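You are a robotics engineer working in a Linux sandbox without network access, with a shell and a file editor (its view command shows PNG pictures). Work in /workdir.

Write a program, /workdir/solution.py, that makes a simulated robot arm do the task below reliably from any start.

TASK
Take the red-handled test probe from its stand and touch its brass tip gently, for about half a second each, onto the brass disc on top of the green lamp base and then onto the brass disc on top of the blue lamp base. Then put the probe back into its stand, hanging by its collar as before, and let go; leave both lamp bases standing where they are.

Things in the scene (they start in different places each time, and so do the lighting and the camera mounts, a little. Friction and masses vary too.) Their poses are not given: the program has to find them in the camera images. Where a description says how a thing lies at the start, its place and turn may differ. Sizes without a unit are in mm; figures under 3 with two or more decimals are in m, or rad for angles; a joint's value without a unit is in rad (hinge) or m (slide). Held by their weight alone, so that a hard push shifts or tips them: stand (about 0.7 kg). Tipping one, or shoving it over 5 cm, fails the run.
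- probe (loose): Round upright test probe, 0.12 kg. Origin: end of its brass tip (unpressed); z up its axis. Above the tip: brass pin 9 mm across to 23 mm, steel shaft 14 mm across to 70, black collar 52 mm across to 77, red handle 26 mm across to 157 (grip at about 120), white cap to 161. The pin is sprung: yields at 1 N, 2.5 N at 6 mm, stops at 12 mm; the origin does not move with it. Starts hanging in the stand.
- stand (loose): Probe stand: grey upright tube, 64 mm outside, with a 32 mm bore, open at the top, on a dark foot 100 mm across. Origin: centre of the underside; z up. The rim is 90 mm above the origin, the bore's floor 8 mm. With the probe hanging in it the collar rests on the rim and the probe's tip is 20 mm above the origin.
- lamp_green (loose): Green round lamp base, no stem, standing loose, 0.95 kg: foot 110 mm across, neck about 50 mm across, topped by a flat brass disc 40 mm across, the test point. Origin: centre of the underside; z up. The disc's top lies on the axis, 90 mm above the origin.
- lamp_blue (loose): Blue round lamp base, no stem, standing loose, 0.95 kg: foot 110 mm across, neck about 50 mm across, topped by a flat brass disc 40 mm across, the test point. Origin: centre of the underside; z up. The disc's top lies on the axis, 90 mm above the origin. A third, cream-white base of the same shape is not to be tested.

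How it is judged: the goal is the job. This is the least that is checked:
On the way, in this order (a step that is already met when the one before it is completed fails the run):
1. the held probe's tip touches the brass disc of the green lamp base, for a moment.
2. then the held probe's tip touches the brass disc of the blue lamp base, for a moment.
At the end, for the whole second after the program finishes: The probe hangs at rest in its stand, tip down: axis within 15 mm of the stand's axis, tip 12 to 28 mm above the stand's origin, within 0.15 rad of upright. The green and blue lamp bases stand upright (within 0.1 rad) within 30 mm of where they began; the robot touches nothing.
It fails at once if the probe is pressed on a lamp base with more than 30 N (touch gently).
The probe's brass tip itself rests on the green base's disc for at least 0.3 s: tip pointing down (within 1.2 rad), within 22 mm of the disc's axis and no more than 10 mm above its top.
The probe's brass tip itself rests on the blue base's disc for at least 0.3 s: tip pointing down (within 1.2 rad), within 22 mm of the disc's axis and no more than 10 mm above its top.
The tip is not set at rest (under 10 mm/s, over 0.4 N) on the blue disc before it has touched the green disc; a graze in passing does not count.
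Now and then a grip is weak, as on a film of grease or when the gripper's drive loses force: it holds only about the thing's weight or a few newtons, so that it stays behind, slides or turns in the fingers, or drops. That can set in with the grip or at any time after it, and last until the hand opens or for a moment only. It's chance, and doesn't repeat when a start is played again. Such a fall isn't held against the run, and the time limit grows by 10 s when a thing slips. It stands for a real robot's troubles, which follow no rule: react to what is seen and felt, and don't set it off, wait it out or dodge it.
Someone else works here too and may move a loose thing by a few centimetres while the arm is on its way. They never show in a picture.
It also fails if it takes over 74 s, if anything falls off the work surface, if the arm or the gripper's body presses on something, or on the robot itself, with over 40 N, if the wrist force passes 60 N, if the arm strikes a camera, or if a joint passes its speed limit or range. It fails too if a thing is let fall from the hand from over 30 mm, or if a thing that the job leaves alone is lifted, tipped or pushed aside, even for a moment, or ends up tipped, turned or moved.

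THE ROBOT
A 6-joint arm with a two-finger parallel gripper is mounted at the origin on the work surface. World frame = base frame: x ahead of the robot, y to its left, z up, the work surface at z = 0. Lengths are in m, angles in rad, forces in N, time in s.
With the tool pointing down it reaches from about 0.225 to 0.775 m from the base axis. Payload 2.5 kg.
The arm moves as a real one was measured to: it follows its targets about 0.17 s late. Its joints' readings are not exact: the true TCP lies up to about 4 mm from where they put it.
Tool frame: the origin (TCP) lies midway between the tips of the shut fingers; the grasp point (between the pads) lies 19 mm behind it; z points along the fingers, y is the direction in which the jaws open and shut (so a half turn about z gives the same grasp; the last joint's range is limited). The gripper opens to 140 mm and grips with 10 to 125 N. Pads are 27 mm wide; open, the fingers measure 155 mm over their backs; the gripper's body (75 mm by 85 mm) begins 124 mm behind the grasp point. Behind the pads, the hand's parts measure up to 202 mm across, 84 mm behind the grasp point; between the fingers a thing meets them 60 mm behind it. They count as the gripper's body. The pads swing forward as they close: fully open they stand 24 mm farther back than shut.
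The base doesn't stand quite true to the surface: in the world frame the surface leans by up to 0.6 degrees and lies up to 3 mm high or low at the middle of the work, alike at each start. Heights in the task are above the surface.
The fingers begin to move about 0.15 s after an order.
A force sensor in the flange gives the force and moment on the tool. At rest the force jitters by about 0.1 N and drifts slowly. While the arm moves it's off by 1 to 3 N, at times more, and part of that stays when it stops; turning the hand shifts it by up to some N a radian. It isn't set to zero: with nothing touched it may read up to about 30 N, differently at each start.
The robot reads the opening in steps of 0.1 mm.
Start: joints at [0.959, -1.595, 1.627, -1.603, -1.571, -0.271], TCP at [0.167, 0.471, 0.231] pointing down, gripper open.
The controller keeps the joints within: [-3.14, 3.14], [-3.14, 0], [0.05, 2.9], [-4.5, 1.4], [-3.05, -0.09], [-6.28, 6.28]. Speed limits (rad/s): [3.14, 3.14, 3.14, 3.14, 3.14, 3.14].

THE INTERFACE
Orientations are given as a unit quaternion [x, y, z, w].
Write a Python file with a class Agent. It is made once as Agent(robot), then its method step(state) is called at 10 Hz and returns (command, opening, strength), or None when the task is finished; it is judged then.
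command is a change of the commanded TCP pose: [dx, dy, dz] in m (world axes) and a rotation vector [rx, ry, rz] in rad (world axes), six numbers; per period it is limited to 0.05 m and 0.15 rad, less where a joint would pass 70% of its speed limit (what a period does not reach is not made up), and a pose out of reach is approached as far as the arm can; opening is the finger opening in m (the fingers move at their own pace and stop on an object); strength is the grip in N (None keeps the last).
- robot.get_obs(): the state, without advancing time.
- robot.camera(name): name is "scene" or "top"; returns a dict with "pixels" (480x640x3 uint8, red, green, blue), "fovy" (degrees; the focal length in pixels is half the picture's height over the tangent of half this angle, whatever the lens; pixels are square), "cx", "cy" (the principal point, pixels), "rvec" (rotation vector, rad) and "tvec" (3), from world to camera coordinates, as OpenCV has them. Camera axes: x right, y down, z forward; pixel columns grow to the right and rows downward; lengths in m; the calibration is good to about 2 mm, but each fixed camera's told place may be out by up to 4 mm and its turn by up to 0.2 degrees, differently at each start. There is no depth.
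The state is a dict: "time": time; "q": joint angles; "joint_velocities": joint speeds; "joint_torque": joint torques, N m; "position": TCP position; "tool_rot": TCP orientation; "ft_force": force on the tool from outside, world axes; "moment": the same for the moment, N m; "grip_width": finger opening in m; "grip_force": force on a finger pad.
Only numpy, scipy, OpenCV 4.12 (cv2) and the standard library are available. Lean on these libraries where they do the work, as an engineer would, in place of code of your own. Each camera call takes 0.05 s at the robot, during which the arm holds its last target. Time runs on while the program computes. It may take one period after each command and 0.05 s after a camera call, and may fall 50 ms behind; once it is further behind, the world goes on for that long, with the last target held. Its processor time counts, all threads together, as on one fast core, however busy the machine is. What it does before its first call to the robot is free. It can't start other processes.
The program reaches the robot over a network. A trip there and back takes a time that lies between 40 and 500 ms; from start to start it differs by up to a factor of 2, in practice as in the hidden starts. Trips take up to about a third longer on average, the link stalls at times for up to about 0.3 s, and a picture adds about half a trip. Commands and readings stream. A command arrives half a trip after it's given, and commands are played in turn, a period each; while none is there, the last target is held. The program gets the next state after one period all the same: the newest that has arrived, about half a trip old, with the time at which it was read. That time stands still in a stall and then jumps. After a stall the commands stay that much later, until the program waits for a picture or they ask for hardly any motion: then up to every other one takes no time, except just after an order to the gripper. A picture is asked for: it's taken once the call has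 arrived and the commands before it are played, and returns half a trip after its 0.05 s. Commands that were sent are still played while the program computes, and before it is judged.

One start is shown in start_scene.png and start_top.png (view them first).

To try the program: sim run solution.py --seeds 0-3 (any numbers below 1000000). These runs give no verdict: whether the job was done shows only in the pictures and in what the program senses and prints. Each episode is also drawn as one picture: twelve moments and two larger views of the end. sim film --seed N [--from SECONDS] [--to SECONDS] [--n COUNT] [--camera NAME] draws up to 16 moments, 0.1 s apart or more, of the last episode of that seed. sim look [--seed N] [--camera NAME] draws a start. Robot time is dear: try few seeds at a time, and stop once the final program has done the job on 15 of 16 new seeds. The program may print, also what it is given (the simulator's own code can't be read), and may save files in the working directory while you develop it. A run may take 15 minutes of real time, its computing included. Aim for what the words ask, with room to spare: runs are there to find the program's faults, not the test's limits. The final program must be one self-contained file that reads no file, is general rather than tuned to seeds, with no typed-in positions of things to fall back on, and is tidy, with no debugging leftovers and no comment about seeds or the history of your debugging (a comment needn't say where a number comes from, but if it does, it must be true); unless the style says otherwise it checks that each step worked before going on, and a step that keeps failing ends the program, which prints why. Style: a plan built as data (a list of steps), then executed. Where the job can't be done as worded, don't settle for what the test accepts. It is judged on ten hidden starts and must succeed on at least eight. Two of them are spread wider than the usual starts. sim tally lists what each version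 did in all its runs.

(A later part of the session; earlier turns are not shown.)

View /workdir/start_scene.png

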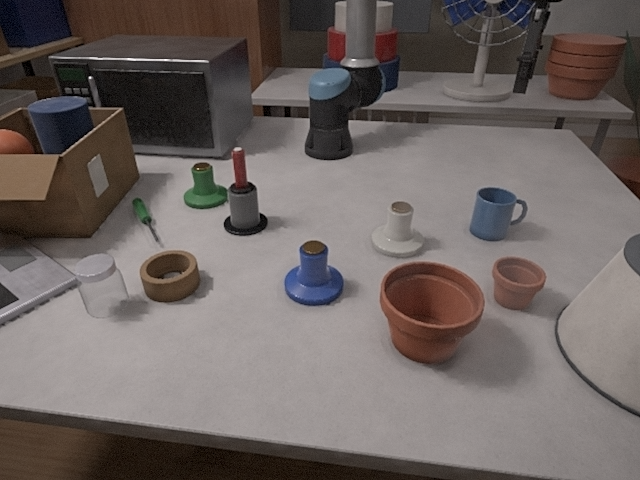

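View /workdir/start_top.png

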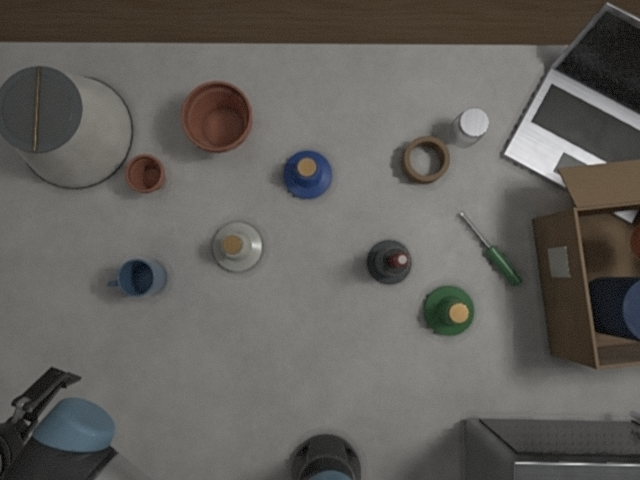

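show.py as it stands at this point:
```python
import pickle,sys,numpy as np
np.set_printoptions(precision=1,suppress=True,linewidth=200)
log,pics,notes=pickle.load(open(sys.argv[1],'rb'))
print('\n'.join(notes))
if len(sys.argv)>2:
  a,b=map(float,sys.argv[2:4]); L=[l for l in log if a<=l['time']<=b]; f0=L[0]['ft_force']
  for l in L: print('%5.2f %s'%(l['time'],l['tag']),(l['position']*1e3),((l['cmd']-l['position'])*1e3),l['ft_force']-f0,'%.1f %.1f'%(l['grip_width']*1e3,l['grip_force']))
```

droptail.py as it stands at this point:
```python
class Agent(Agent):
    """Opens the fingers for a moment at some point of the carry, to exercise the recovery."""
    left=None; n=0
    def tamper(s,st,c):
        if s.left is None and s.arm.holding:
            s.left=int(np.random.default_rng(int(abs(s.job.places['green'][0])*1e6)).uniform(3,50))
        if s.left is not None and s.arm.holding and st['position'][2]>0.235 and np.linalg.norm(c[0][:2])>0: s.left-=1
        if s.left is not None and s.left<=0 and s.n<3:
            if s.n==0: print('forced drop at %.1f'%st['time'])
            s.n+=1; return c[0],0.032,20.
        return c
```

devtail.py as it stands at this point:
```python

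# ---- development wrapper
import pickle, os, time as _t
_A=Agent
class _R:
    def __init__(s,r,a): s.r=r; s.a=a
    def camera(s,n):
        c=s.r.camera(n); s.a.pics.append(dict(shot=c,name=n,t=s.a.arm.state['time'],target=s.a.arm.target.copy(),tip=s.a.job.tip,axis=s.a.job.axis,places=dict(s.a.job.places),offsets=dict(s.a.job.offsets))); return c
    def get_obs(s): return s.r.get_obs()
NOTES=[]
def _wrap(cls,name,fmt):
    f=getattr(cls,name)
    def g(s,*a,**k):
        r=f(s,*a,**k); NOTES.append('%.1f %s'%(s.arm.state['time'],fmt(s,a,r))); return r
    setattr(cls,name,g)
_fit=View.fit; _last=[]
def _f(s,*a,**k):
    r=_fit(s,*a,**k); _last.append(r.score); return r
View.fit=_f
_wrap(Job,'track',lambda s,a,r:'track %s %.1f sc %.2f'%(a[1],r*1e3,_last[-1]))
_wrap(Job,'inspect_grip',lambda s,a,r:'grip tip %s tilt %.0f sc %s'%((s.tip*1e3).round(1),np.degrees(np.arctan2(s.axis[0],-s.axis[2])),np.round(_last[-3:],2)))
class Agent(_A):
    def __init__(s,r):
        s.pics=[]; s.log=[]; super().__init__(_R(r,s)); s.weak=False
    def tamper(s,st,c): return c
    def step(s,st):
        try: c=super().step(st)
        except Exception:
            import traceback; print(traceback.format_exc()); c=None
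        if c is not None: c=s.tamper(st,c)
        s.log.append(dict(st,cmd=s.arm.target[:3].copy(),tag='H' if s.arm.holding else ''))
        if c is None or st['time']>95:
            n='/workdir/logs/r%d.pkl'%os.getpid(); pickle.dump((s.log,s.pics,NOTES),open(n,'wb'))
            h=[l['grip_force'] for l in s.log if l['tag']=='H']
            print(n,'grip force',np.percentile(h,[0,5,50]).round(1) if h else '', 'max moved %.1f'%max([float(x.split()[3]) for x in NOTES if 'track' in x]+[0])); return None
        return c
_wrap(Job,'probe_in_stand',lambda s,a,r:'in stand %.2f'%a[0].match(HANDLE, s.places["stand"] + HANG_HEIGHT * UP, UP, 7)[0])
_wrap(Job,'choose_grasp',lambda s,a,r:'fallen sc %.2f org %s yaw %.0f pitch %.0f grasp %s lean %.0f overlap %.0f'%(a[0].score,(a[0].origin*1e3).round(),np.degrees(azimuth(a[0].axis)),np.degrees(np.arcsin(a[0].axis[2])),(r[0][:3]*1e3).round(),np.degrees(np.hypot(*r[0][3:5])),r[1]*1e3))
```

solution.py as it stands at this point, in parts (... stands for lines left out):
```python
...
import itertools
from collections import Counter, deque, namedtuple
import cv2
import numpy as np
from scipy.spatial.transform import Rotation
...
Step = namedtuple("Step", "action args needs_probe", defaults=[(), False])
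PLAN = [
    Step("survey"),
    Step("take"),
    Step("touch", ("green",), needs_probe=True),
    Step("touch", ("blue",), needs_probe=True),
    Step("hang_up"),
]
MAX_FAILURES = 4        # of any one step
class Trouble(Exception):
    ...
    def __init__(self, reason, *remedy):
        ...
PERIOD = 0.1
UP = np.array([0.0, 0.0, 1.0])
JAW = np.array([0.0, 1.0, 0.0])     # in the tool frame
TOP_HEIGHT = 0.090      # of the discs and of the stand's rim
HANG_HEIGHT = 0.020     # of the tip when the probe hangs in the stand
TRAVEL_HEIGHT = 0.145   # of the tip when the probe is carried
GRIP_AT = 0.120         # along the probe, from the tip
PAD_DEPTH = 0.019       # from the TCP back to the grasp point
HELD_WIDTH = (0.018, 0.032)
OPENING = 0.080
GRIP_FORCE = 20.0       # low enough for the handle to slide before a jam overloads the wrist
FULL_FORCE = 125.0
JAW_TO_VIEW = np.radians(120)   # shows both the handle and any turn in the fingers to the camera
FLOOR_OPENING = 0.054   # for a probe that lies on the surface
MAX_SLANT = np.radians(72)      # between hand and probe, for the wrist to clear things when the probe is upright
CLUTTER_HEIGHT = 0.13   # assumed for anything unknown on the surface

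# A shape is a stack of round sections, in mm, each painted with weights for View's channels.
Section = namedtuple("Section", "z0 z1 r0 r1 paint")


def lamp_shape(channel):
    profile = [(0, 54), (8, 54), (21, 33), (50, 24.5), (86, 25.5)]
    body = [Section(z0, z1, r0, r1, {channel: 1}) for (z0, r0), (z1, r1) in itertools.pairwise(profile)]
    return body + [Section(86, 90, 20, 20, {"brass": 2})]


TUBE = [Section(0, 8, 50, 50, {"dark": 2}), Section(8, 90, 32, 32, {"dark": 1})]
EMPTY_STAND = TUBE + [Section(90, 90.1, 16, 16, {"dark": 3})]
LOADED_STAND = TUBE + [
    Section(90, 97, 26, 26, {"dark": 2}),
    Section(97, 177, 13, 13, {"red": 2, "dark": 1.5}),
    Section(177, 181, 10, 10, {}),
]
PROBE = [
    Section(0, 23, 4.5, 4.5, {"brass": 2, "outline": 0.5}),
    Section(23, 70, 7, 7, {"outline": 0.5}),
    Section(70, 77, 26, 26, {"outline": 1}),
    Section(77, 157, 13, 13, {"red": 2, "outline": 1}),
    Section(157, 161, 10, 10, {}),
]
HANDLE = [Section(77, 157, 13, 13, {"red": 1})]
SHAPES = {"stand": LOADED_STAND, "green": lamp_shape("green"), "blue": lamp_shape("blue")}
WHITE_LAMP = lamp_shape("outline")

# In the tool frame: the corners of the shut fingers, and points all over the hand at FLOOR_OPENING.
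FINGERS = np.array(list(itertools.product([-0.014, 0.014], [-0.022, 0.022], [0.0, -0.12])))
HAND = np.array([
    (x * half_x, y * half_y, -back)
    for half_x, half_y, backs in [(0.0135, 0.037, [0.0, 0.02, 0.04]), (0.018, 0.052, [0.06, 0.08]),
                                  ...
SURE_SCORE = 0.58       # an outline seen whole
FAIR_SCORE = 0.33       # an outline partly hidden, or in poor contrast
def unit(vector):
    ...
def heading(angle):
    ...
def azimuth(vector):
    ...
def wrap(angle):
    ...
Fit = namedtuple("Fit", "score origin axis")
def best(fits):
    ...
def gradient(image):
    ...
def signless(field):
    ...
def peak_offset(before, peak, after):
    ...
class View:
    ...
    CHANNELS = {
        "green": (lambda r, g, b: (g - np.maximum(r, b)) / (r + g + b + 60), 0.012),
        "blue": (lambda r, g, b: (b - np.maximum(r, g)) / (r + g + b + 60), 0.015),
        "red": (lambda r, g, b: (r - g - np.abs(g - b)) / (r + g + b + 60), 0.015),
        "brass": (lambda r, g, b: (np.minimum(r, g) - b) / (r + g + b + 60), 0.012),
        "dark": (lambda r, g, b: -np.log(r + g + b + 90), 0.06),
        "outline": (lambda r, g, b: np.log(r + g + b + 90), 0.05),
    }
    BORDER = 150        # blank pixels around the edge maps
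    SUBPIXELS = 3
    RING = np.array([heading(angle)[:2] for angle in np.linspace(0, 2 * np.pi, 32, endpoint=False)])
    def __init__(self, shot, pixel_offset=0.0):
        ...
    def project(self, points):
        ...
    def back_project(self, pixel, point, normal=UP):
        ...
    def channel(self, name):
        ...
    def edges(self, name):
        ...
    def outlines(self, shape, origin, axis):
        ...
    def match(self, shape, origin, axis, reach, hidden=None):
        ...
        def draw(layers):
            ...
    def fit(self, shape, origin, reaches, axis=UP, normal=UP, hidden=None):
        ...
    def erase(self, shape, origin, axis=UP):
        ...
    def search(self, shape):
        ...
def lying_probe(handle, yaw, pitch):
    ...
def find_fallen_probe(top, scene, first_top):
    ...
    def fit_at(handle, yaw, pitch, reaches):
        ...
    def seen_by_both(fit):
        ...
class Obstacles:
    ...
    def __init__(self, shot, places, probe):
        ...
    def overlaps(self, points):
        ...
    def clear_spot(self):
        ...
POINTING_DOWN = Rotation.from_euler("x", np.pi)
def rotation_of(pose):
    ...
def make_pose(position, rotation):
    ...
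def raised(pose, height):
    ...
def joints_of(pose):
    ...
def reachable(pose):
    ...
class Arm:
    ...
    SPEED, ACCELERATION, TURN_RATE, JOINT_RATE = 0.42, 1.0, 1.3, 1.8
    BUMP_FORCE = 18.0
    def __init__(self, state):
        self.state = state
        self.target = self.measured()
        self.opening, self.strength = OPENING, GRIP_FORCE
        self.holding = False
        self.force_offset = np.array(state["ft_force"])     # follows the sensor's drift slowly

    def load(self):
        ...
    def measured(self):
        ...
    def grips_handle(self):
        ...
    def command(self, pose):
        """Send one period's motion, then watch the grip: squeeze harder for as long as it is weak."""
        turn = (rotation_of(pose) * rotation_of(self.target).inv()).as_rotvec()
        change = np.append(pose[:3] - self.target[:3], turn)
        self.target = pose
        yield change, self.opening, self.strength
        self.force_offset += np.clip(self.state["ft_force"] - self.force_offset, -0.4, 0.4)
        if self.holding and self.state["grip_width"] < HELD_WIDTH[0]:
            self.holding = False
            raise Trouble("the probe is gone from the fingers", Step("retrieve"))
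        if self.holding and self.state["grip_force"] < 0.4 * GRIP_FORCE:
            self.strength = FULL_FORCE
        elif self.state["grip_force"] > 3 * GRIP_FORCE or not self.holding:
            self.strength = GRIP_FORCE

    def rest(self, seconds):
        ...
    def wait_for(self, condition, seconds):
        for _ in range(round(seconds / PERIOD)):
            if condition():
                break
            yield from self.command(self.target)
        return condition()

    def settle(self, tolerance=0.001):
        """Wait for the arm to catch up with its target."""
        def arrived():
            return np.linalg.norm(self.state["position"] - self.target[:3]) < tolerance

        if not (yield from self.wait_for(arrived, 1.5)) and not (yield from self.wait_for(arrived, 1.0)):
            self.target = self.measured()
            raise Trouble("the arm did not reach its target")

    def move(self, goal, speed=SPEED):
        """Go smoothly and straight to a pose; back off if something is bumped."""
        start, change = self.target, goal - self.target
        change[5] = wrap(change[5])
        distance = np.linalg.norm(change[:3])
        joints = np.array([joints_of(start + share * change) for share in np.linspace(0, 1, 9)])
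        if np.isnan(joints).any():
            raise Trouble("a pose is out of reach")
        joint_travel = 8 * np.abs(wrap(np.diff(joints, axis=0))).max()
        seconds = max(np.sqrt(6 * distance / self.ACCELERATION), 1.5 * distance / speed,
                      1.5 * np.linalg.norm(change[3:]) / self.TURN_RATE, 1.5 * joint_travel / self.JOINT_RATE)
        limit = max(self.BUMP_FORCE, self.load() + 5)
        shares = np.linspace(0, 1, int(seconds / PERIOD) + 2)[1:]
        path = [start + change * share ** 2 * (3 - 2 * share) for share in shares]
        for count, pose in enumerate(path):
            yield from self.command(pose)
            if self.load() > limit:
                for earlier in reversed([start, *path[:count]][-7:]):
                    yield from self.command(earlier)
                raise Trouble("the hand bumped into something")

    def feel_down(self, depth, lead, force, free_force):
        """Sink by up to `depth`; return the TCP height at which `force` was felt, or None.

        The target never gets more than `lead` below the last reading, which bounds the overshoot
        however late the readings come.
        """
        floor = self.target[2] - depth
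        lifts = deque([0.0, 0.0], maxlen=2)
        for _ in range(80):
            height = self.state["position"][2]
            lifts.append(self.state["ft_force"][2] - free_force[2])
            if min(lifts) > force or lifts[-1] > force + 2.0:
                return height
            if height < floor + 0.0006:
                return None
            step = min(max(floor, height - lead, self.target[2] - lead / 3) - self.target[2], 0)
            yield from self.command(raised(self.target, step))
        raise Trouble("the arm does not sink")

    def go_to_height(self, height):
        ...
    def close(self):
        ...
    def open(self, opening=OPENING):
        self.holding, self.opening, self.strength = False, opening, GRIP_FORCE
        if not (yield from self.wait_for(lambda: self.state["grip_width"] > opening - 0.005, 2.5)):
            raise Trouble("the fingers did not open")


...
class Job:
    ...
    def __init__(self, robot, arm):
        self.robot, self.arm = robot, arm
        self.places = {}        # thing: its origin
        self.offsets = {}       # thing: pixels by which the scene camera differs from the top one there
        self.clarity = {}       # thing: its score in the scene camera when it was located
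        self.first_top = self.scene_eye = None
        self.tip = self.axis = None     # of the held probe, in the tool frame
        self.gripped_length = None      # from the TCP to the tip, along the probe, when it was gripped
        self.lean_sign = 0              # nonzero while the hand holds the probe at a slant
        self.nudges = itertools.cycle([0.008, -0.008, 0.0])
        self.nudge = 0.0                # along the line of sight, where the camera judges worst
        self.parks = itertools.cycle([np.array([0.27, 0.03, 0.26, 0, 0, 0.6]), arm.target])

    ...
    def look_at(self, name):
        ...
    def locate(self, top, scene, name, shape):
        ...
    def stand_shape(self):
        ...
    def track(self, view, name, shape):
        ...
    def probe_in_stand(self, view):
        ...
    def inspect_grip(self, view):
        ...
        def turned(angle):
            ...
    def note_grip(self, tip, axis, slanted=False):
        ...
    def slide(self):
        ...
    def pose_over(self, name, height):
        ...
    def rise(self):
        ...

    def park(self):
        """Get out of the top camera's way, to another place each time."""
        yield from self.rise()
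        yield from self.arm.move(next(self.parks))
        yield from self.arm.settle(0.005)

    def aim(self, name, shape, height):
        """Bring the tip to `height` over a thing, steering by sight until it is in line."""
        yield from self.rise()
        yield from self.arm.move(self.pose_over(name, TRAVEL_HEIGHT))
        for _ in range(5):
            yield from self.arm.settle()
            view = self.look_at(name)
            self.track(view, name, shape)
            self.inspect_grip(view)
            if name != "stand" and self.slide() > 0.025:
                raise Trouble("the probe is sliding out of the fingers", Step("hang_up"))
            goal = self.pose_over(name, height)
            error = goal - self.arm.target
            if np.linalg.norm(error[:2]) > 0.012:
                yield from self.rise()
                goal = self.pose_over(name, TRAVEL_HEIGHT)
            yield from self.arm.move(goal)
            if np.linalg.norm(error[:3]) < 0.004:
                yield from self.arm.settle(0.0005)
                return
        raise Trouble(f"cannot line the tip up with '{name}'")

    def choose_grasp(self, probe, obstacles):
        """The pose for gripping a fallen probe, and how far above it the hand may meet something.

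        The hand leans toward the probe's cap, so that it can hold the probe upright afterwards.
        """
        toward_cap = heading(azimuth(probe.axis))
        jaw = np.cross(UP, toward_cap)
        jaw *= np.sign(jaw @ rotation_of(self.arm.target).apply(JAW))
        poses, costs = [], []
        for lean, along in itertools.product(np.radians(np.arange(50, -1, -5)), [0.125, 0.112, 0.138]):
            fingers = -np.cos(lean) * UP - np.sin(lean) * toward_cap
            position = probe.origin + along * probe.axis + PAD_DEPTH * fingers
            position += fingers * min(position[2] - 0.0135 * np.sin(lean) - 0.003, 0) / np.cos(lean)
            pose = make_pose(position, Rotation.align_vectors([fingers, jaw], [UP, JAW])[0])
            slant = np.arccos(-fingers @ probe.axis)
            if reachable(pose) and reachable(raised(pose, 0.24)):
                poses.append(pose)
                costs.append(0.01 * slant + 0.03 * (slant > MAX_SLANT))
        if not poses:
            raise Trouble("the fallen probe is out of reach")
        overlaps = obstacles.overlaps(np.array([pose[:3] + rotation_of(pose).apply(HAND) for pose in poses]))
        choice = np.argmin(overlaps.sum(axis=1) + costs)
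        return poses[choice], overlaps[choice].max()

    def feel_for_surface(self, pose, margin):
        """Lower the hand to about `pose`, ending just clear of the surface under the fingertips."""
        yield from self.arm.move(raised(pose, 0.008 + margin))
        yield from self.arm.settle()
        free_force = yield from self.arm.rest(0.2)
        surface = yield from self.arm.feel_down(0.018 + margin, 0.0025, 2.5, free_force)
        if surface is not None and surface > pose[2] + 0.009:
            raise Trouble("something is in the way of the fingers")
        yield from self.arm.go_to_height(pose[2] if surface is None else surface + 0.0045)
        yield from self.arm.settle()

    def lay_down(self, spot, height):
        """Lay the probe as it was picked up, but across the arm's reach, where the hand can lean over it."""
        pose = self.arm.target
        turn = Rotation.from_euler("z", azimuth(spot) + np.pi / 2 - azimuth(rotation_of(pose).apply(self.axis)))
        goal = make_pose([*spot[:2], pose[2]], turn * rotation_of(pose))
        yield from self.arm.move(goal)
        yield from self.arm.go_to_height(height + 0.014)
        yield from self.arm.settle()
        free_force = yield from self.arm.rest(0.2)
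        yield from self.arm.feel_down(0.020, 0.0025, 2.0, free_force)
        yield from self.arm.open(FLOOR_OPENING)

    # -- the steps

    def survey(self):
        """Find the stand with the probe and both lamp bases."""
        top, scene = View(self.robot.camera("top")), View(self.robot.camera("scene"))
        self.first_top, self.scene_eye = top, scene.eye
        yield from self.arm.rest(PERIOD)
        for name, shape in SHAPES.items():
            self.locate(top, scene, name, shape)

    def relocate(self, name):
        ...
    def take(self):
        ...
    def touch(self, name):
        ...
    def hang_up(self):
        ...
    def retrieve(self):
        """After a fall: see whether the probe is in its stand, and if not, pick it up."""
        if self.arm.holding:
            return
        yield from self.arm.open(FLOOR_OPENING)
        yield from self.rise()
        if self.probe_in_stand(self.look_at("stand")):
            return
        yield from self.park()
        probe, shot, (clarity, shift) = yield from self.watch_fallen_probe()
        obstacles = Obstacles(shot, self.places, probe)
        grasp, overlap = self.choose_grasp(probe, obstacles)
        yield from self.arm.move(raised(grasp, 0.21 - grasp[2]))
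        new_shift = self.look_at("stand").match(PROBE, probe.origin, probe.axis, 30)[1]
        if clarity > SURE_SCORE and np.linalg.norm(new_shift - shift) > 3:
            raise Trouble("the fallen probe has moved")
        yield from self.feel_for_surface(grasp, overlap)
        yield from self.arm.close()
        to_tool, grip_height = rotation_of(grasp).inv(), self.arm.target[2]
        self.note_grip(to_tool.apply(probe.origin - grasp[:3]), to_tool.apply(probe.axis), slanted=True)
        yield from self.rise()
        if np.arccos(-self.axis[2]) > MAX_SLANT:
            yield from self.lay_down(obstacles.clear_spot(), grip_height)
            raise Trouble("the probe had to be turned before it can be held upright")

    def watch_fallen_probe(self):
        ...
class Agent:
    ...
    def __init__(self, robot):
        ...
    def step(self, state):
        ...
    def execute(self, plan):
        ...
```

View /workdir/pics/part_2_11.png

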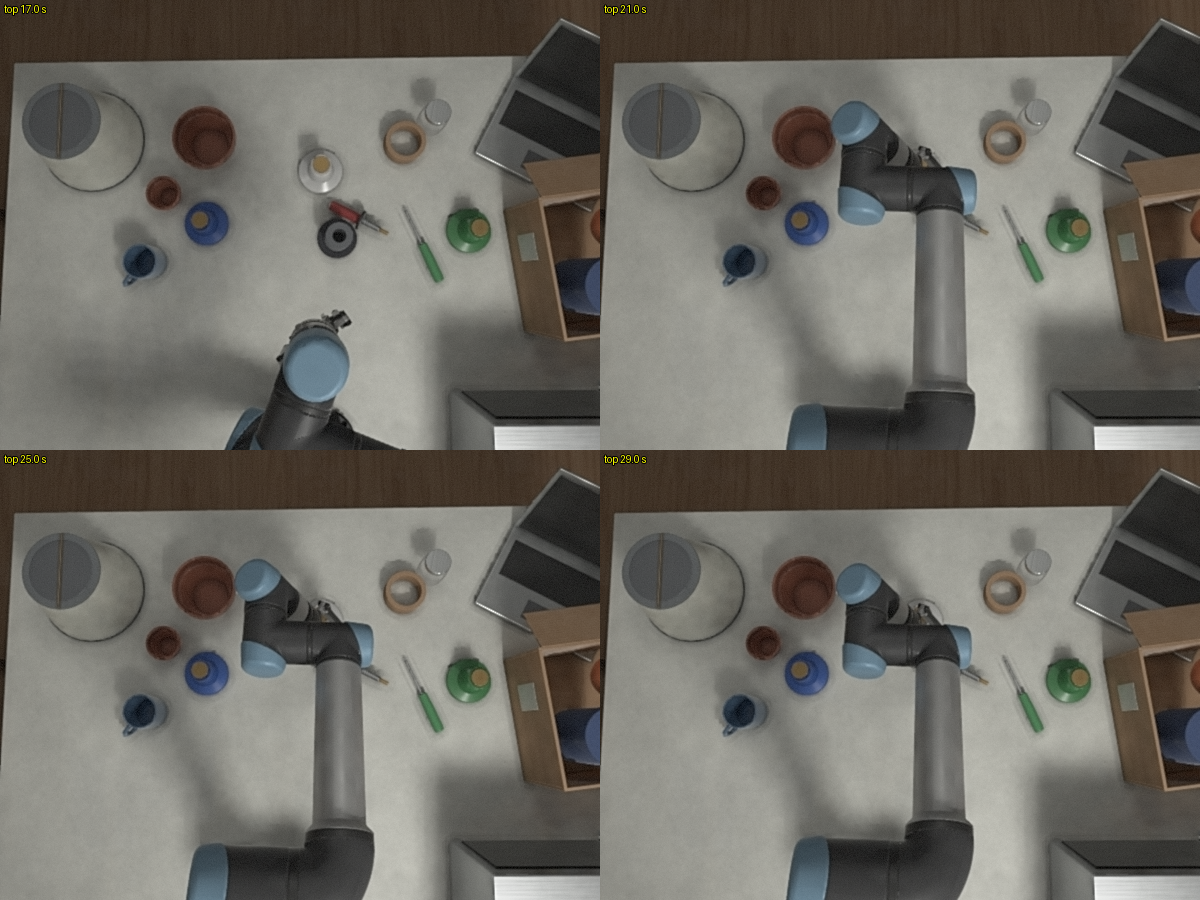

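```bash
cd /workdir; python3 - <<'E'
s=open('solution.py').read()
def rep(a,b):
    global s
    assert s.count(a)==1,(s.count(a),a)
    s=s.replace(a,b)
rep('''
        if self.holding and self.state["grip_force"] < 0.4 * GRIP_FORCE:
            self.strength = FULL_FORCE
        elif self.state["grip_force"] > 3 * GRIP_FORCE or not self.holding:
            self.strength = GRIP_FORCE''','')
rep('''then watch the grip: squeeze harder for as long as it is weak."""''','''then make sure that what was held still is."""''')
rep('FULL_FORCE = 125.0\n','')
rep('GRIP_FORCE = 20.0 ','GRIP_FORCE = 15.0 ')
rep('self.opening, self.strength = OPENING, GRIP_FORCE','self.opening = OPENING')
rep('yield change, self.opening, self.strength','yield change, self.opening, GRIP_FORCE')
rep('self.holding, self.opening, self.strength = False, opening, GRIP_FORCE','self.holding, self.opening = False, opening')
a=s.index('    def settle('); b=s.index('    def move(')
s=s[:a]+'''    def settle(self, tolerance=0.001):
        """Wait for the arm to catch up with its target; lift off if something stops it."""
        def arrived():
            return np.linalg.norm(self.state["position"] - self.target[:3]) < tolerance

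        done = yield from self.wait_for(lambda: arrived() or self.load() > self.BUMP_FORCE, 2.5)
        if self.load() > self.BUMP_FORCE:
            yield from self.go_to_height(self.state["position"][2] + 0.01)
            raise Trouble("the hand bumped into something")
        if not done:
            self.target = self.measured()
            raise Trouble("the arm did not reach its target")

'''+s[b:]
rep('''def move(self, goal, speed=SPEED):
        """Go smoothly and straight to a pose; back off if something is bumped."""''','''def move(self, goal):
        """Go smoothly and straight to a pose, more gently with a weak grip; back off if something is bumped."""''')
rep('''        seconds = max(np.sqrt(6 * distance / self.ACCELERATION), 1.5 * distance / speed,''','''        weak = self.holding and self.state["grip_force"] < GRIP_FORCE / 2
        seconds = max(np.sqrt(6 * distance / self.ACCELERATION) * (1.6 if weak else 1), 1.5 * distance / self.SPEED,''')
rep('''        for _ in range(80):
''','''        for _ in range(30 + int(10 * depth / lead)):
''')
rep('''        """Sink by up to `depth`; return the TCP height at which `force` was felt, or None.
''','''        """Sink by up to `depth`; return the TCP height at which `force` more than `free_force` was felt, or None.
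''')
a=s.index('    def aim('); b=s.index('    def lay_down(')
s=s[:a]+'''    def aim(self, name, shape, height):
        """Bring the tip to `height` over a thing, steering by sight until it is in line."""
        yield from self.rise()
        yield from self.arm.move(self.pose_over(name, TRAVEL_HEIGHT))
        for _ in range(6):
            yield from self.arm.settle()
            view = self.look_at(name)
            self.track(view, name, shape)
            self.inspect_grip(view)
            if name != "stand" and self.slide() > 0.015 and self.arm.state["time"] < LAST_REGRIP:
                raise Trouble("the probe is sliding out of the fingers", Step("hang_up"))
            goal = self.pose_over(name, height)
            error = goal - self.arm.target
            aside = np.linalg.norm(error[:2])
            if np.linalg.norm(error[:3]) < 0.004:
                yield from self.arm.move(goal)
                yield from self.arm.settle(0.0005)
                return
            if aside > 0.012:
                yield from self.rise()
                yield from self.arm.move(self.pose_over(name, TRAVEL_HEIGHT))
            elif name == "stand" or error[2] > -0.004:
                yield from self.arm.move(goal)
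            else:   # by feel, as the probe may slip down onto the disc on the way
                yield from self.arm.move(raised(goal, -error[2]))
                free_force = yield from self.arm.rest(0.2)
                if (yield from self.arm.feel_down(-error[2], 0.007, 2.2, free_force)) is not None:
                    yield from self.arm.move(raised(self.arm.target, 0.025))
        raise Trouble(f"cannot line the tip up with '{name}'")

    def choose_grasp(self, probe, obstacles):
        """The pose for gripping a fallen probe, and how far above it the hand may meet something.

        The hand leans toward the probe's cap, so that it can hold the probe upright afterwards, and
        may roll or stand to one side to keep away from a neighbour.
        """
        toward_cap = heading(azimuth(probe.axis))
        across = np.cross(UP, toward_cap)
        across *= np.sign(across @ rotation_of(self.arm.target).apply(JAW))
        poses, costs = [], []
        for lean, roll in itertools.product(np.radians([50, 43, 36, 28, 20, 10, 0]), np.radians([0, -12, 12])):
            level = Rotation.align_vectors([-np.cos(lean) * UP - np.sin(lean) * toward_cap, across], [UP, JAW])[0]
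            rotation = Rotation.from_rotvec(roll * probe.axis) * level
            fingers, jaw = rotation.apply([UP, JAW])
            slant = np.arccos(-fingers @ probe.axis)
            pose = make_pose(probe.origin + GRIP_AT * probe.axis, rotation)
            if not (reachable(pose) and reachable(raised(pose, 0.24))):
                continue
            for along, aside in itertools.product([0.125, 0.110, 0.140], [0, -0.006, 0.006]):
                position = probe.origin + along * probe.axis + aside * jaw + PAD_DEPTH * fingers
                clearance = (position + rotation.apply(HAND))[:, 2].min() - 0.003
                pose = np.append(position - fingers * min(clearance, 0) / fingers[2], pose[3:])
                tried = any(np.abs((pose - other)[:5] / [1, 1, 1, 20, 20]).max() < 0.008 for other in self.blocked)
                poses.append(pose)
                costs.append(0.01 * slant + 0.03 * (slant > MAX_SLANT) + 0.03 * abs(roll) + abs(aside)
                             + 0.1 * abs(along - 0.125) + 0.2 * tried)
        if not poses:
            raise Trouble("the fallen probe is out of reach")
        overlaps = obstacles.overlaps(np.array([pose[:3] + rotation_of(pose).apply(HAND) for pose in poses]))
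        choice = np.argmin(overlaps.sum(axis=1) + costs)
        return poses[choice], overlaps[choice].max()

    def feel_for_surface(self, pose, margin):
        """Lower the hand to about `pose`, ending just clear of the surface under the fingertips."""
        yield from self.arm.move(raised(pose, 0.008 + margin))
        yield from self.arm.settle()
        free_force = yield from self.arm.rest(0.2)
        surface = yield from self.arm.feel_down(0.018 + margin, 0.0028, 2.5, free_force)
        if surface is not None and surface > pose[2] + 0.010:
            self.blocked.append(pose)
            raise Trouble("something is in the way of the fingers")
        yield from self.arm.go_to_height(pose[2] if surface is None else surface + 0.004)
        yield from self.arm.settle()

'''+s[b:]
rep('''        self.note_grip(to_tool.apply(probe.origin - grasp[:3]), to_tool.apply(probe.axis), slanted=True)''','''        self.note_grip(to_tool.apply(probe.origin - grasp[:3]) * [1, 0, 1], to_tool.apply(probe.axis), slanted=True)''')
rep('''        self.parks =''','''        self.blocked = []               # grasps of a fallen probe that met an obstacle
        self.parks =''')
rep('''(0.0135, 0.037,''','''(0.0135, 0.035,''')
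rep('''CLUTTER_HEIGHT = 0.13 ''','''LAST_REGRIP = 42.0      # later there is no time to hang the probe up for a fresh grip
CLUTTER_HEIGHT = 0.13 ''')
open('solution.py','w').write(s)
E
sed -i "s/st\['time'\]>95/st['time']>72.5/" devtail.py
cat > droptail.py <<'E'
class Agent(Agent):
    """Opens the fingers for a moment at some point of the carry, to exercise the recovery."""
    left=None; n=0
    def tamper(s,st,c):
        if s.left is None and s.arm.holding:
            s.left=int(np.random.default_rng(int(abs(s.job.places['green'][0])*1e6)).uniform(1,24))
        if s.left is not None and s.arm.holding and np.linalg.norm(c[0][:2])>0.012: s.left-=1
        if s.left is not None and s.left<=0 and s.n<4:
            if s.n==0: print('forced drop at %.1f'%st['time'])
            s.n+=1; return c[0],0.034,15.
        return c
E
cat > mk.sh <<'E'
cat solution.py devtail.py > dev.py; cat dev.py droptail.py > drop.py
E
cat > go.sh <<'E'
sh mk.sh; sim run $1 --seeds $2 > out.txt; grep -v -e drawn -e printed -e 'survey: done' out.txt | sed 's/(forces smoothed.*limit)//'; for f in $(grep -o '/workdir/logs/r[0-9]*.pkl' out.txt); do python3 show.py $f | grep -e fallen | sed "s|^|$f |"; done; grep drawn out.txt | tail -1
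E
sh go.sh drop.py 11-16
```

```text
seed 11: ran (74.03 s, 1.09 s of it while the program computed)
  peaks : {'wrist_N': 9.07, 'joint_speed': 0.45}
    7.0 s, take: done
    forced drop at 8.3
    9.0 s, touch green: cannot see the probe in the hand (score 0.25)
    9.5 s, touch green: the probe is gone from the fingers
    27.8 s, retrieve: something is in the way of the fingers
    51.0 s, retrieve: something is in the way of the fingers
    72.2 s, retrieve: something is in the way of the fingers
    /workdir/logs/r480.pkl grip force [ 0.  0. 17.] max moved 0.0
seed 12: ran (50.46 s, 0.52 s of it while the program computed)
  peaks : {'wrist_N': 14.91, 'joint_speed': 0.41}
    6.3 s, take: done
    forced drop at 7.2
    8.1 s, touch green: the probe is gone from the fingers
    20.7 s, retrieve: done
    29.5 s, touch green: done
    38.8 s, touch blue: done
    48.9 s, hang_up: done
    /workdir/logs/r483.pkl grip force [ 0.  17.7 18.7] max moved 0.0
seed 13: ran (63.19 s, 1.27 s of it while the program computed)
  peaks : {'wrist_N': 16.12, 'joint_speed': 0.36}
    6.6 s, take: done
    forced drop at 7.7
    8.5 s, touch green: the probe is gone from the fingers
    21.5 s, retrieve: something is in the way of the fingers
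    34.7 s, retrieve: something is in the way of the fingers
    48.7 s, retrieve: something is in the way of the fingers
    61.8 s, retrieve: something is in the way of the fingers
    Giving up: 'retrieve' failed 4 times.
    /workdir/logs/r484.pkl grip force [ 0.   0.  16.5] max moved 0.0
seed 14: stopped at 15.17 s: the arm or the gripper's body pressed on something with over 40 N (arm forearm on microwave_c0) (15.17 s, 0.47 s of it while the program computed)
  peaks : {'wrist_N': 17.14, 'joint_speed': 0.37}
    6.9 s, take: done
    forced drop at 7.9
    8.7 s, touch green: the probe is gone from the fingers
seed 15: ran (65.23 s, 1.27 s of it while the program computed)
  peaks : {'wrist_N': 44.54, 'joint_speed': 0.4}
    6.9 s, take: done
    15.6 s, touch green: done
    23.0 s, touch blue: done
    forced drop at 23.5
    24.2 s, hang_up: the probe is gone from the fingers
    32.7 s, retrieve: the hand bumped into something
    43.7 s, retrieve: the hand bumped into something
    52.9 s, retrieve: the hand bumped into something
    63.8 s, retrieve: the hand bumped into something
    Giving up: 'retrieve' failed 4 times.
    /workdir/logs/r2114.pkl grip force [ 0.  18.3 18.3] max moved 0.0
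seed 16: ran (61.35 s, 1.04 s of it while the program computed)
  peaks : {'wrist_N': 49.85, 'joint_speed': 0.55}
    6.6 s, take: done
    15.0 s, touch green: done
    forced drop at 15.7
    16.5 s, touch blue: the probe is gone from the fingers
    25.4 s, retrieve: the hand bumped into something
    37.2 s, retrieve: the hand bumped into something
    47.9 s, retrieve: the hand bumped into something
    59.9 s, retrieve: the hand bumped into something
    Giving up: 'retrieve' failed 4 times.
    /workdir/logs/r4383.pkl grip force [ 0.  16.5 16.5] max moved 0.0
6 run
/workdir/logs/r480.pkl 13.0 fallen sc 0.56 org [ 604. -574.   38.] yaw 106 pitch -9 grasp [ 571. -432.   20.] lean 51 overlap 92
/workdir/logs/r480.pkl 33.9 fallen sc 0.55 org [ 604. -574.   38.] yaw 106 pitch -9 grasp [ 557. -437.   20.] lean 51 overlap 107
/workdir/logs/r480.pkl 55.6 fallen sc 0.56 org [ 604. -574.   38.] yaw 106 pitch -9 grasp [ 571. -433.   20.] lean 51 overlap 92
/workdir/logs/r483.pkl 11.6 fallen sc 0.68 org [487. 233.  38.] yaw -12 pitch -9 grasp [592. 212.  16.] lean 30 overlap 5
/workdir/logs/r484.pkl 12.0 fallen sc 0.73 org [587. 146.  38.] yaw 76 pitch -9 grasp [614. 282.  15.] lean 23 overlap 108
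/workdir/logs/r484.pkl 26.0 fallen sc 0.72 org [587. 146.  38.] yaw 76 pitch -9 grasp [614. 284.  18.] lean 38 overlap 105
/workdir/logs/r484.pkl 39.1 fallen sc 0.72 org [587. 146.  38.] yaw 76 pitch -9 grasp [608. 252.  13.] lean 16 overlap 113
/workdir/logs/r484.pkl 52.9 fallen sc 0.73 org [587. 146.  38.] yaw 76 pitch -9 grasp [614. 283.  16.] lean 30 overlap 106
/workdir/logs/r2114.pkl 27.2 fallen sc 0.64 org [601. 135.  38.] yaw -102 pitch -9 grasp [579.  35.   9.] lean 28 overlap 0
/workdir/logs/r2114.pkl 37.5 fallen sc 0.63 org [601. 135.  38.] yaw -102 pitch -9 grasp [579.  35.   9.] lean 28 overlap 0
/workdir/logs/r2114.pkl 47.5 fallen sc 0.63 org [601. 135.  38.] yaw -102 pitch -9 grasp [579.  34.   9.] lean 28 overlap 0
/workdir/logs/r2114.pkl 57.6 fallen sc 0.64 org [601. 135.  38.] yaw -102 pitch -9 grasp [579.  35.   9.] lean 28 overlap 0
/workdir/logs/r4383.pkl 19.7 fallen sc 0.67 org [272. -55.  38.] yaw -36 pitch -9 grasp [ 368. -124.    9.] lean 28 overlap 0
/workdir/logs/r4383.pkl 29.9 fallen sc 0.68 org [272. -54.  38.] yaw -36 pitch -9 grasp [ 368. -124.    9.] lean 28 overlap 0
/workdir/logs/r4383.pkl 42.0 fallen sc 0.67 org [272. -54.  38.] yaw -36 pitch -9 grasp [ 368. -124.    9.] lean 28 overlap 0
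/workdir/logs/r4383.pkl 52.9 fallen sc 0.68 org [272. -54.  38.] yaw -36 pitch -9 grasp [ 368. -124.    9.] lean 28 overlap 0
seed 16 drawn, picture: /workdir/pics/film_42_16.png
```

```bash
cd /workdir; python3 show.py logs/r2114.pkl 30.5 33.5 | tail -32;  python3 show.py logs/r4383.pkl 23.5 26 | tail -25; for s in 11 13 14 15 16; do ls pics/film_42_$s.png; done; python3 - <<'E'
import pickle,cv2,numpy as np
ims=[]
for f in ('480','484','2114','4383'):
    log,pics,_=pickle.load(open(f'/workdir/logs/r{f}.pkl','rb'))
    ims.append([p for p in pics if p['name']=='top'][2]['shot']['pixels'][...,::-1])
cv2.imwrite('/workdir/z.png',np.vstack([np.hstack(ims[:2]),np.hstack(ims[2:])]))
E
```

View /workdir/z.png

View /workdir/pics/film_42_14.png

View /workdir/pics/film_42_16.png

```text
54.1 in stand 0.01
57.6 fallen sc 0.64 org [601. 135.  38.] yaw -102 pitch -9 grasp [579.  35.   9.] lean 28 overlap 0
30.52  [579.3  34.5  18.6] [ 0.1 -0.  -1.2] [0. 0. 0.] 54.0 0.0
30.62  [579.4  34.5  17.7] [ 0.  -0.  -0.4] [0.  0.1 0.5] 54.0 0.0
30.72  [579.4  34.5  17.4] [ 0.  -0.  -0.1] [0.2 0.1 0.8] 54.0 0.0
30.82  [579.4  34.5  17.4] [ 0. -0. -1.] [-0.2 -0.3  0.6] 54.0 0.0
30.92  [579.4  34.5  17.3] [ 0.  -0.  -1.9] [-0.1 -0.2  0.7] 54.0 0.0
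31.02  [579.4  34.5  17.2] [-0.   0.  -2.7] [-0.1 -0.   0.6] 54.0 0.0
31.12  [579.4  34.5  16.6] [-0.   0.  -2.8] [-0.1  0.6  1. ] 54.0 0.0
31.22  [579.4  34.5  15.8] [-0.   0.  -2.8] [0.1 0.8 1.1] 54.0 0.0
31.32  [579.4  34.5  14.9] [-0.  -0.  -2.8] [0.1 0.1 1.5] 54.0 0.0
31.42  [579.4  34.5  14.1] [ 0.  -0.  -2.8] [-0.4  0.   1. ] 54.0 0.0
31.52  [579.4  34.5  13.3] [ 0.  -0.  -2.8] [ 0.1 -0.4  1.3] 54.0 0.0
31.62  [579.4  34.5  12.5] [-0.   0.  -2.8] [ 0.2 -0.2  1.1] 54.0 0.0
31.72  [579.4  34.5  11.6] [-0.   0.  -2.8] [-0.2 -0.   1.5] 54.0 0.0
31.82  [579.4  34.5  10.8] [-0.   0.  -2.8] [-0.1  0.5  1.7] 54.0 0.0
31.92  [579.4  34.5  10. ] [-0.  -0.  -2.8] [ 0.3 -0.   1.6] 54.0 0.0
32.02  [579.4  34.5   9.1] [-0.   0.  -2.8] [ 0.3 -0.3  1.7] 54.0 0.0
32.12  [579.4  34.5   8.4] [-0.   0.  -2.8] [0.3 0.5 1.5] 54.0 0.0
32.22  [579.4  34.5   7.5] [-0.   0.  -2.8] [ 0.6 -0.5  1.5] 54.0 0.0
32.33  [579.4  34.5   6.6] [-0.  -0.  -2.8] [ 0.5 -0.1  0.6] 54.0 0.0
32.42  [579.4  34.5   5.9] [-0.  -0.  -2.8] [-0.1 -0.6  1.4] 54.0 0.6
32.52  [579.6  34.5   5.4] [-0.2 -0.   0.8] [-4.7 -0.9 13.2] 54.0 6.3
32.62  [579.8  34.5   5.1] [-0.3  0.  -2. ] [-11.   -2.8  26.4] 54.0 12.8
32.72  [579.7  34.5   5.2] [-0.3  0.   1.9] [-10.5  -2.   22.8] 54.0 11.1
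32.81  [579.6  34.5   5.5] [-0.2  0.  13. ] [-4.8 -0.2 12. ] 54.0 5.4
32.92  [579.6  34.5   5.4] [-0.2 -0.  30.1] [-6.7 -0.9 15.1] 54.0 7.4
33.02  [579.3  34.5   7.6] [ 0.1 -0.  49.1] [ 1.2  0.5 -0.6] 54.0 0.0
33.12  [579.3  34.6  16.1] [ 0.1 -0.  64.9] [-0.3 -0.7 -0.6] 54.0 0.0
33.22  [579.4  34.5  30.4] [-0.   0.  76.1] [ 0.1  0.8 -0.8] 54.0 0.0
33.32  [579.7  34.4  49.5] [-0.2  0.1 82.7] [-0.1 -1.  -0.8] 54.0 0.0
33.42  [579.9  34.3  71.9] [-0.5  0.2 84.4] [0.6 1.4 1.4] 54.0 0.0
23.54  [ 367.9 -124.3   17.3] [-0.  -0.  -1.9] [0. 0. 0.] 54.0 0.0
23.65  [ 367.9 -124.3   17.2] [-0.   0.  -2.7] [-0.   0.7  0.7] 54.0 0.0
23.75  [ 367.9 -124.3   16.7] [-0.   0.  -2.8] [-0.2  0.5  0.3] 54.0 0.0
23.83  [ 367.9 -124.3   16. ] [-0.   0.  -2.8] [-0.1  1.   0.4] 54.0 0.0
23.95  [ 367.9 -124.3   15. ] [ 0.  -0.  -2.7] [-0.2  1.   0.1] 54.0 0.0
24.04  [ 367.9 -124.3   14.3] [ 0.  -0.  -2.8] [-0.8  0.1  0. ] 54.0 0.0
24.13  [ 367.9 -124.3   13.7] [-0.   0.  -2.8] [-1.   0.1  0.5] 54.0 0.0
24.24  [ 367.9 -124.3   12.8] [-0.   0.  -2.8] [-0.7  0.7  0.7] 54.0 0.0
24.34  [ 367.9 -124.3   12. ] [-0.   0.  -2.8] [-0.4  0.1  0.7] 54.0 0.0
24.45  [ 367.9 -124.3   11.2] [-0.   0.  -2.8] [-0.9  0.8  0.2] 54.0 0.0
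24.56  [ 367.9 -124.3   10.3] [-0.   0.  -2.8] [-1.1  0.4 -0.4] 54.0 0.0
24.65  [ 367.9 -124.3    9.6] [-0.   0.  -2.8] [-0.9  0.6  0.3] 54.0 0.0
24.75  [ 367.9 -124.3    8.8] [-0.  -0.  -2.8] [-0.4  0.6  0.4] 54.0 0.0
24.86  [ 367.9 -124.3    7.9] [-0.   0.  -2.8] [-0.7  0.8  0.7] 54.0 0.0
24.95  [ 367.9 -124.3    7.1] [-0.  -0.  -2.8] [-0.7  0.8  0. ] 54.0 0.0
25.04  [ 367.9 -124.3    6.4] [-0.   0.  -2.8] [-1.3  0.8 -0.2] 54.0 0.0
25.14  [ 367.9 -124.4    5.7] [-0.  0.  1.] [-1.   0.8  7.8] 54.0 3.7
25.24  [ 368.  -124.4    5.4] [-0.   0.1 -1.7] [-1.7  1.1 21.4] 54.0 10.6
25.35  [ 368.  -124.4    5.3] [-0.1  0.1  2.4] [-2.3  1.7 24.3] 54.0 12.2
25.45  [ 367.9 -124.4    5.7] [-0.   0.  13.2] [-2.4  1.3  8.2] 54.0 3.9
25.55  [ 367.9 -124.4    5.5] [-0.   0.1 30.4] [-1.3  1.3 15.4] 54.0 7.9
25.65  [ 367.8 -124.3    7.3] [ 0.1 -0.1 49.8] [-1.4  0.4 -1.2] 54.0 0.0
25.75  [ 367.8 -124.2   14.8] [ 0.1 -0.1 66.4] [-0.7  0.4 -0.7] 54.0 0.0
25.86  [ 367.9 -124.3   29.6] [-0.   0.  77.2] [-0.1  1.4 -2.1] 54.0 0.0
25.95  [ 368.1 -124.5   46.5] [-0.2  0.1 85.8] [-0.8  1.  -1.3] 54.0 0.0
pics/film_42_11.png
pics/film_42_13.png
pics/film_42_14.png
pics/film_42_15.png
pics/film_42_16.png
```

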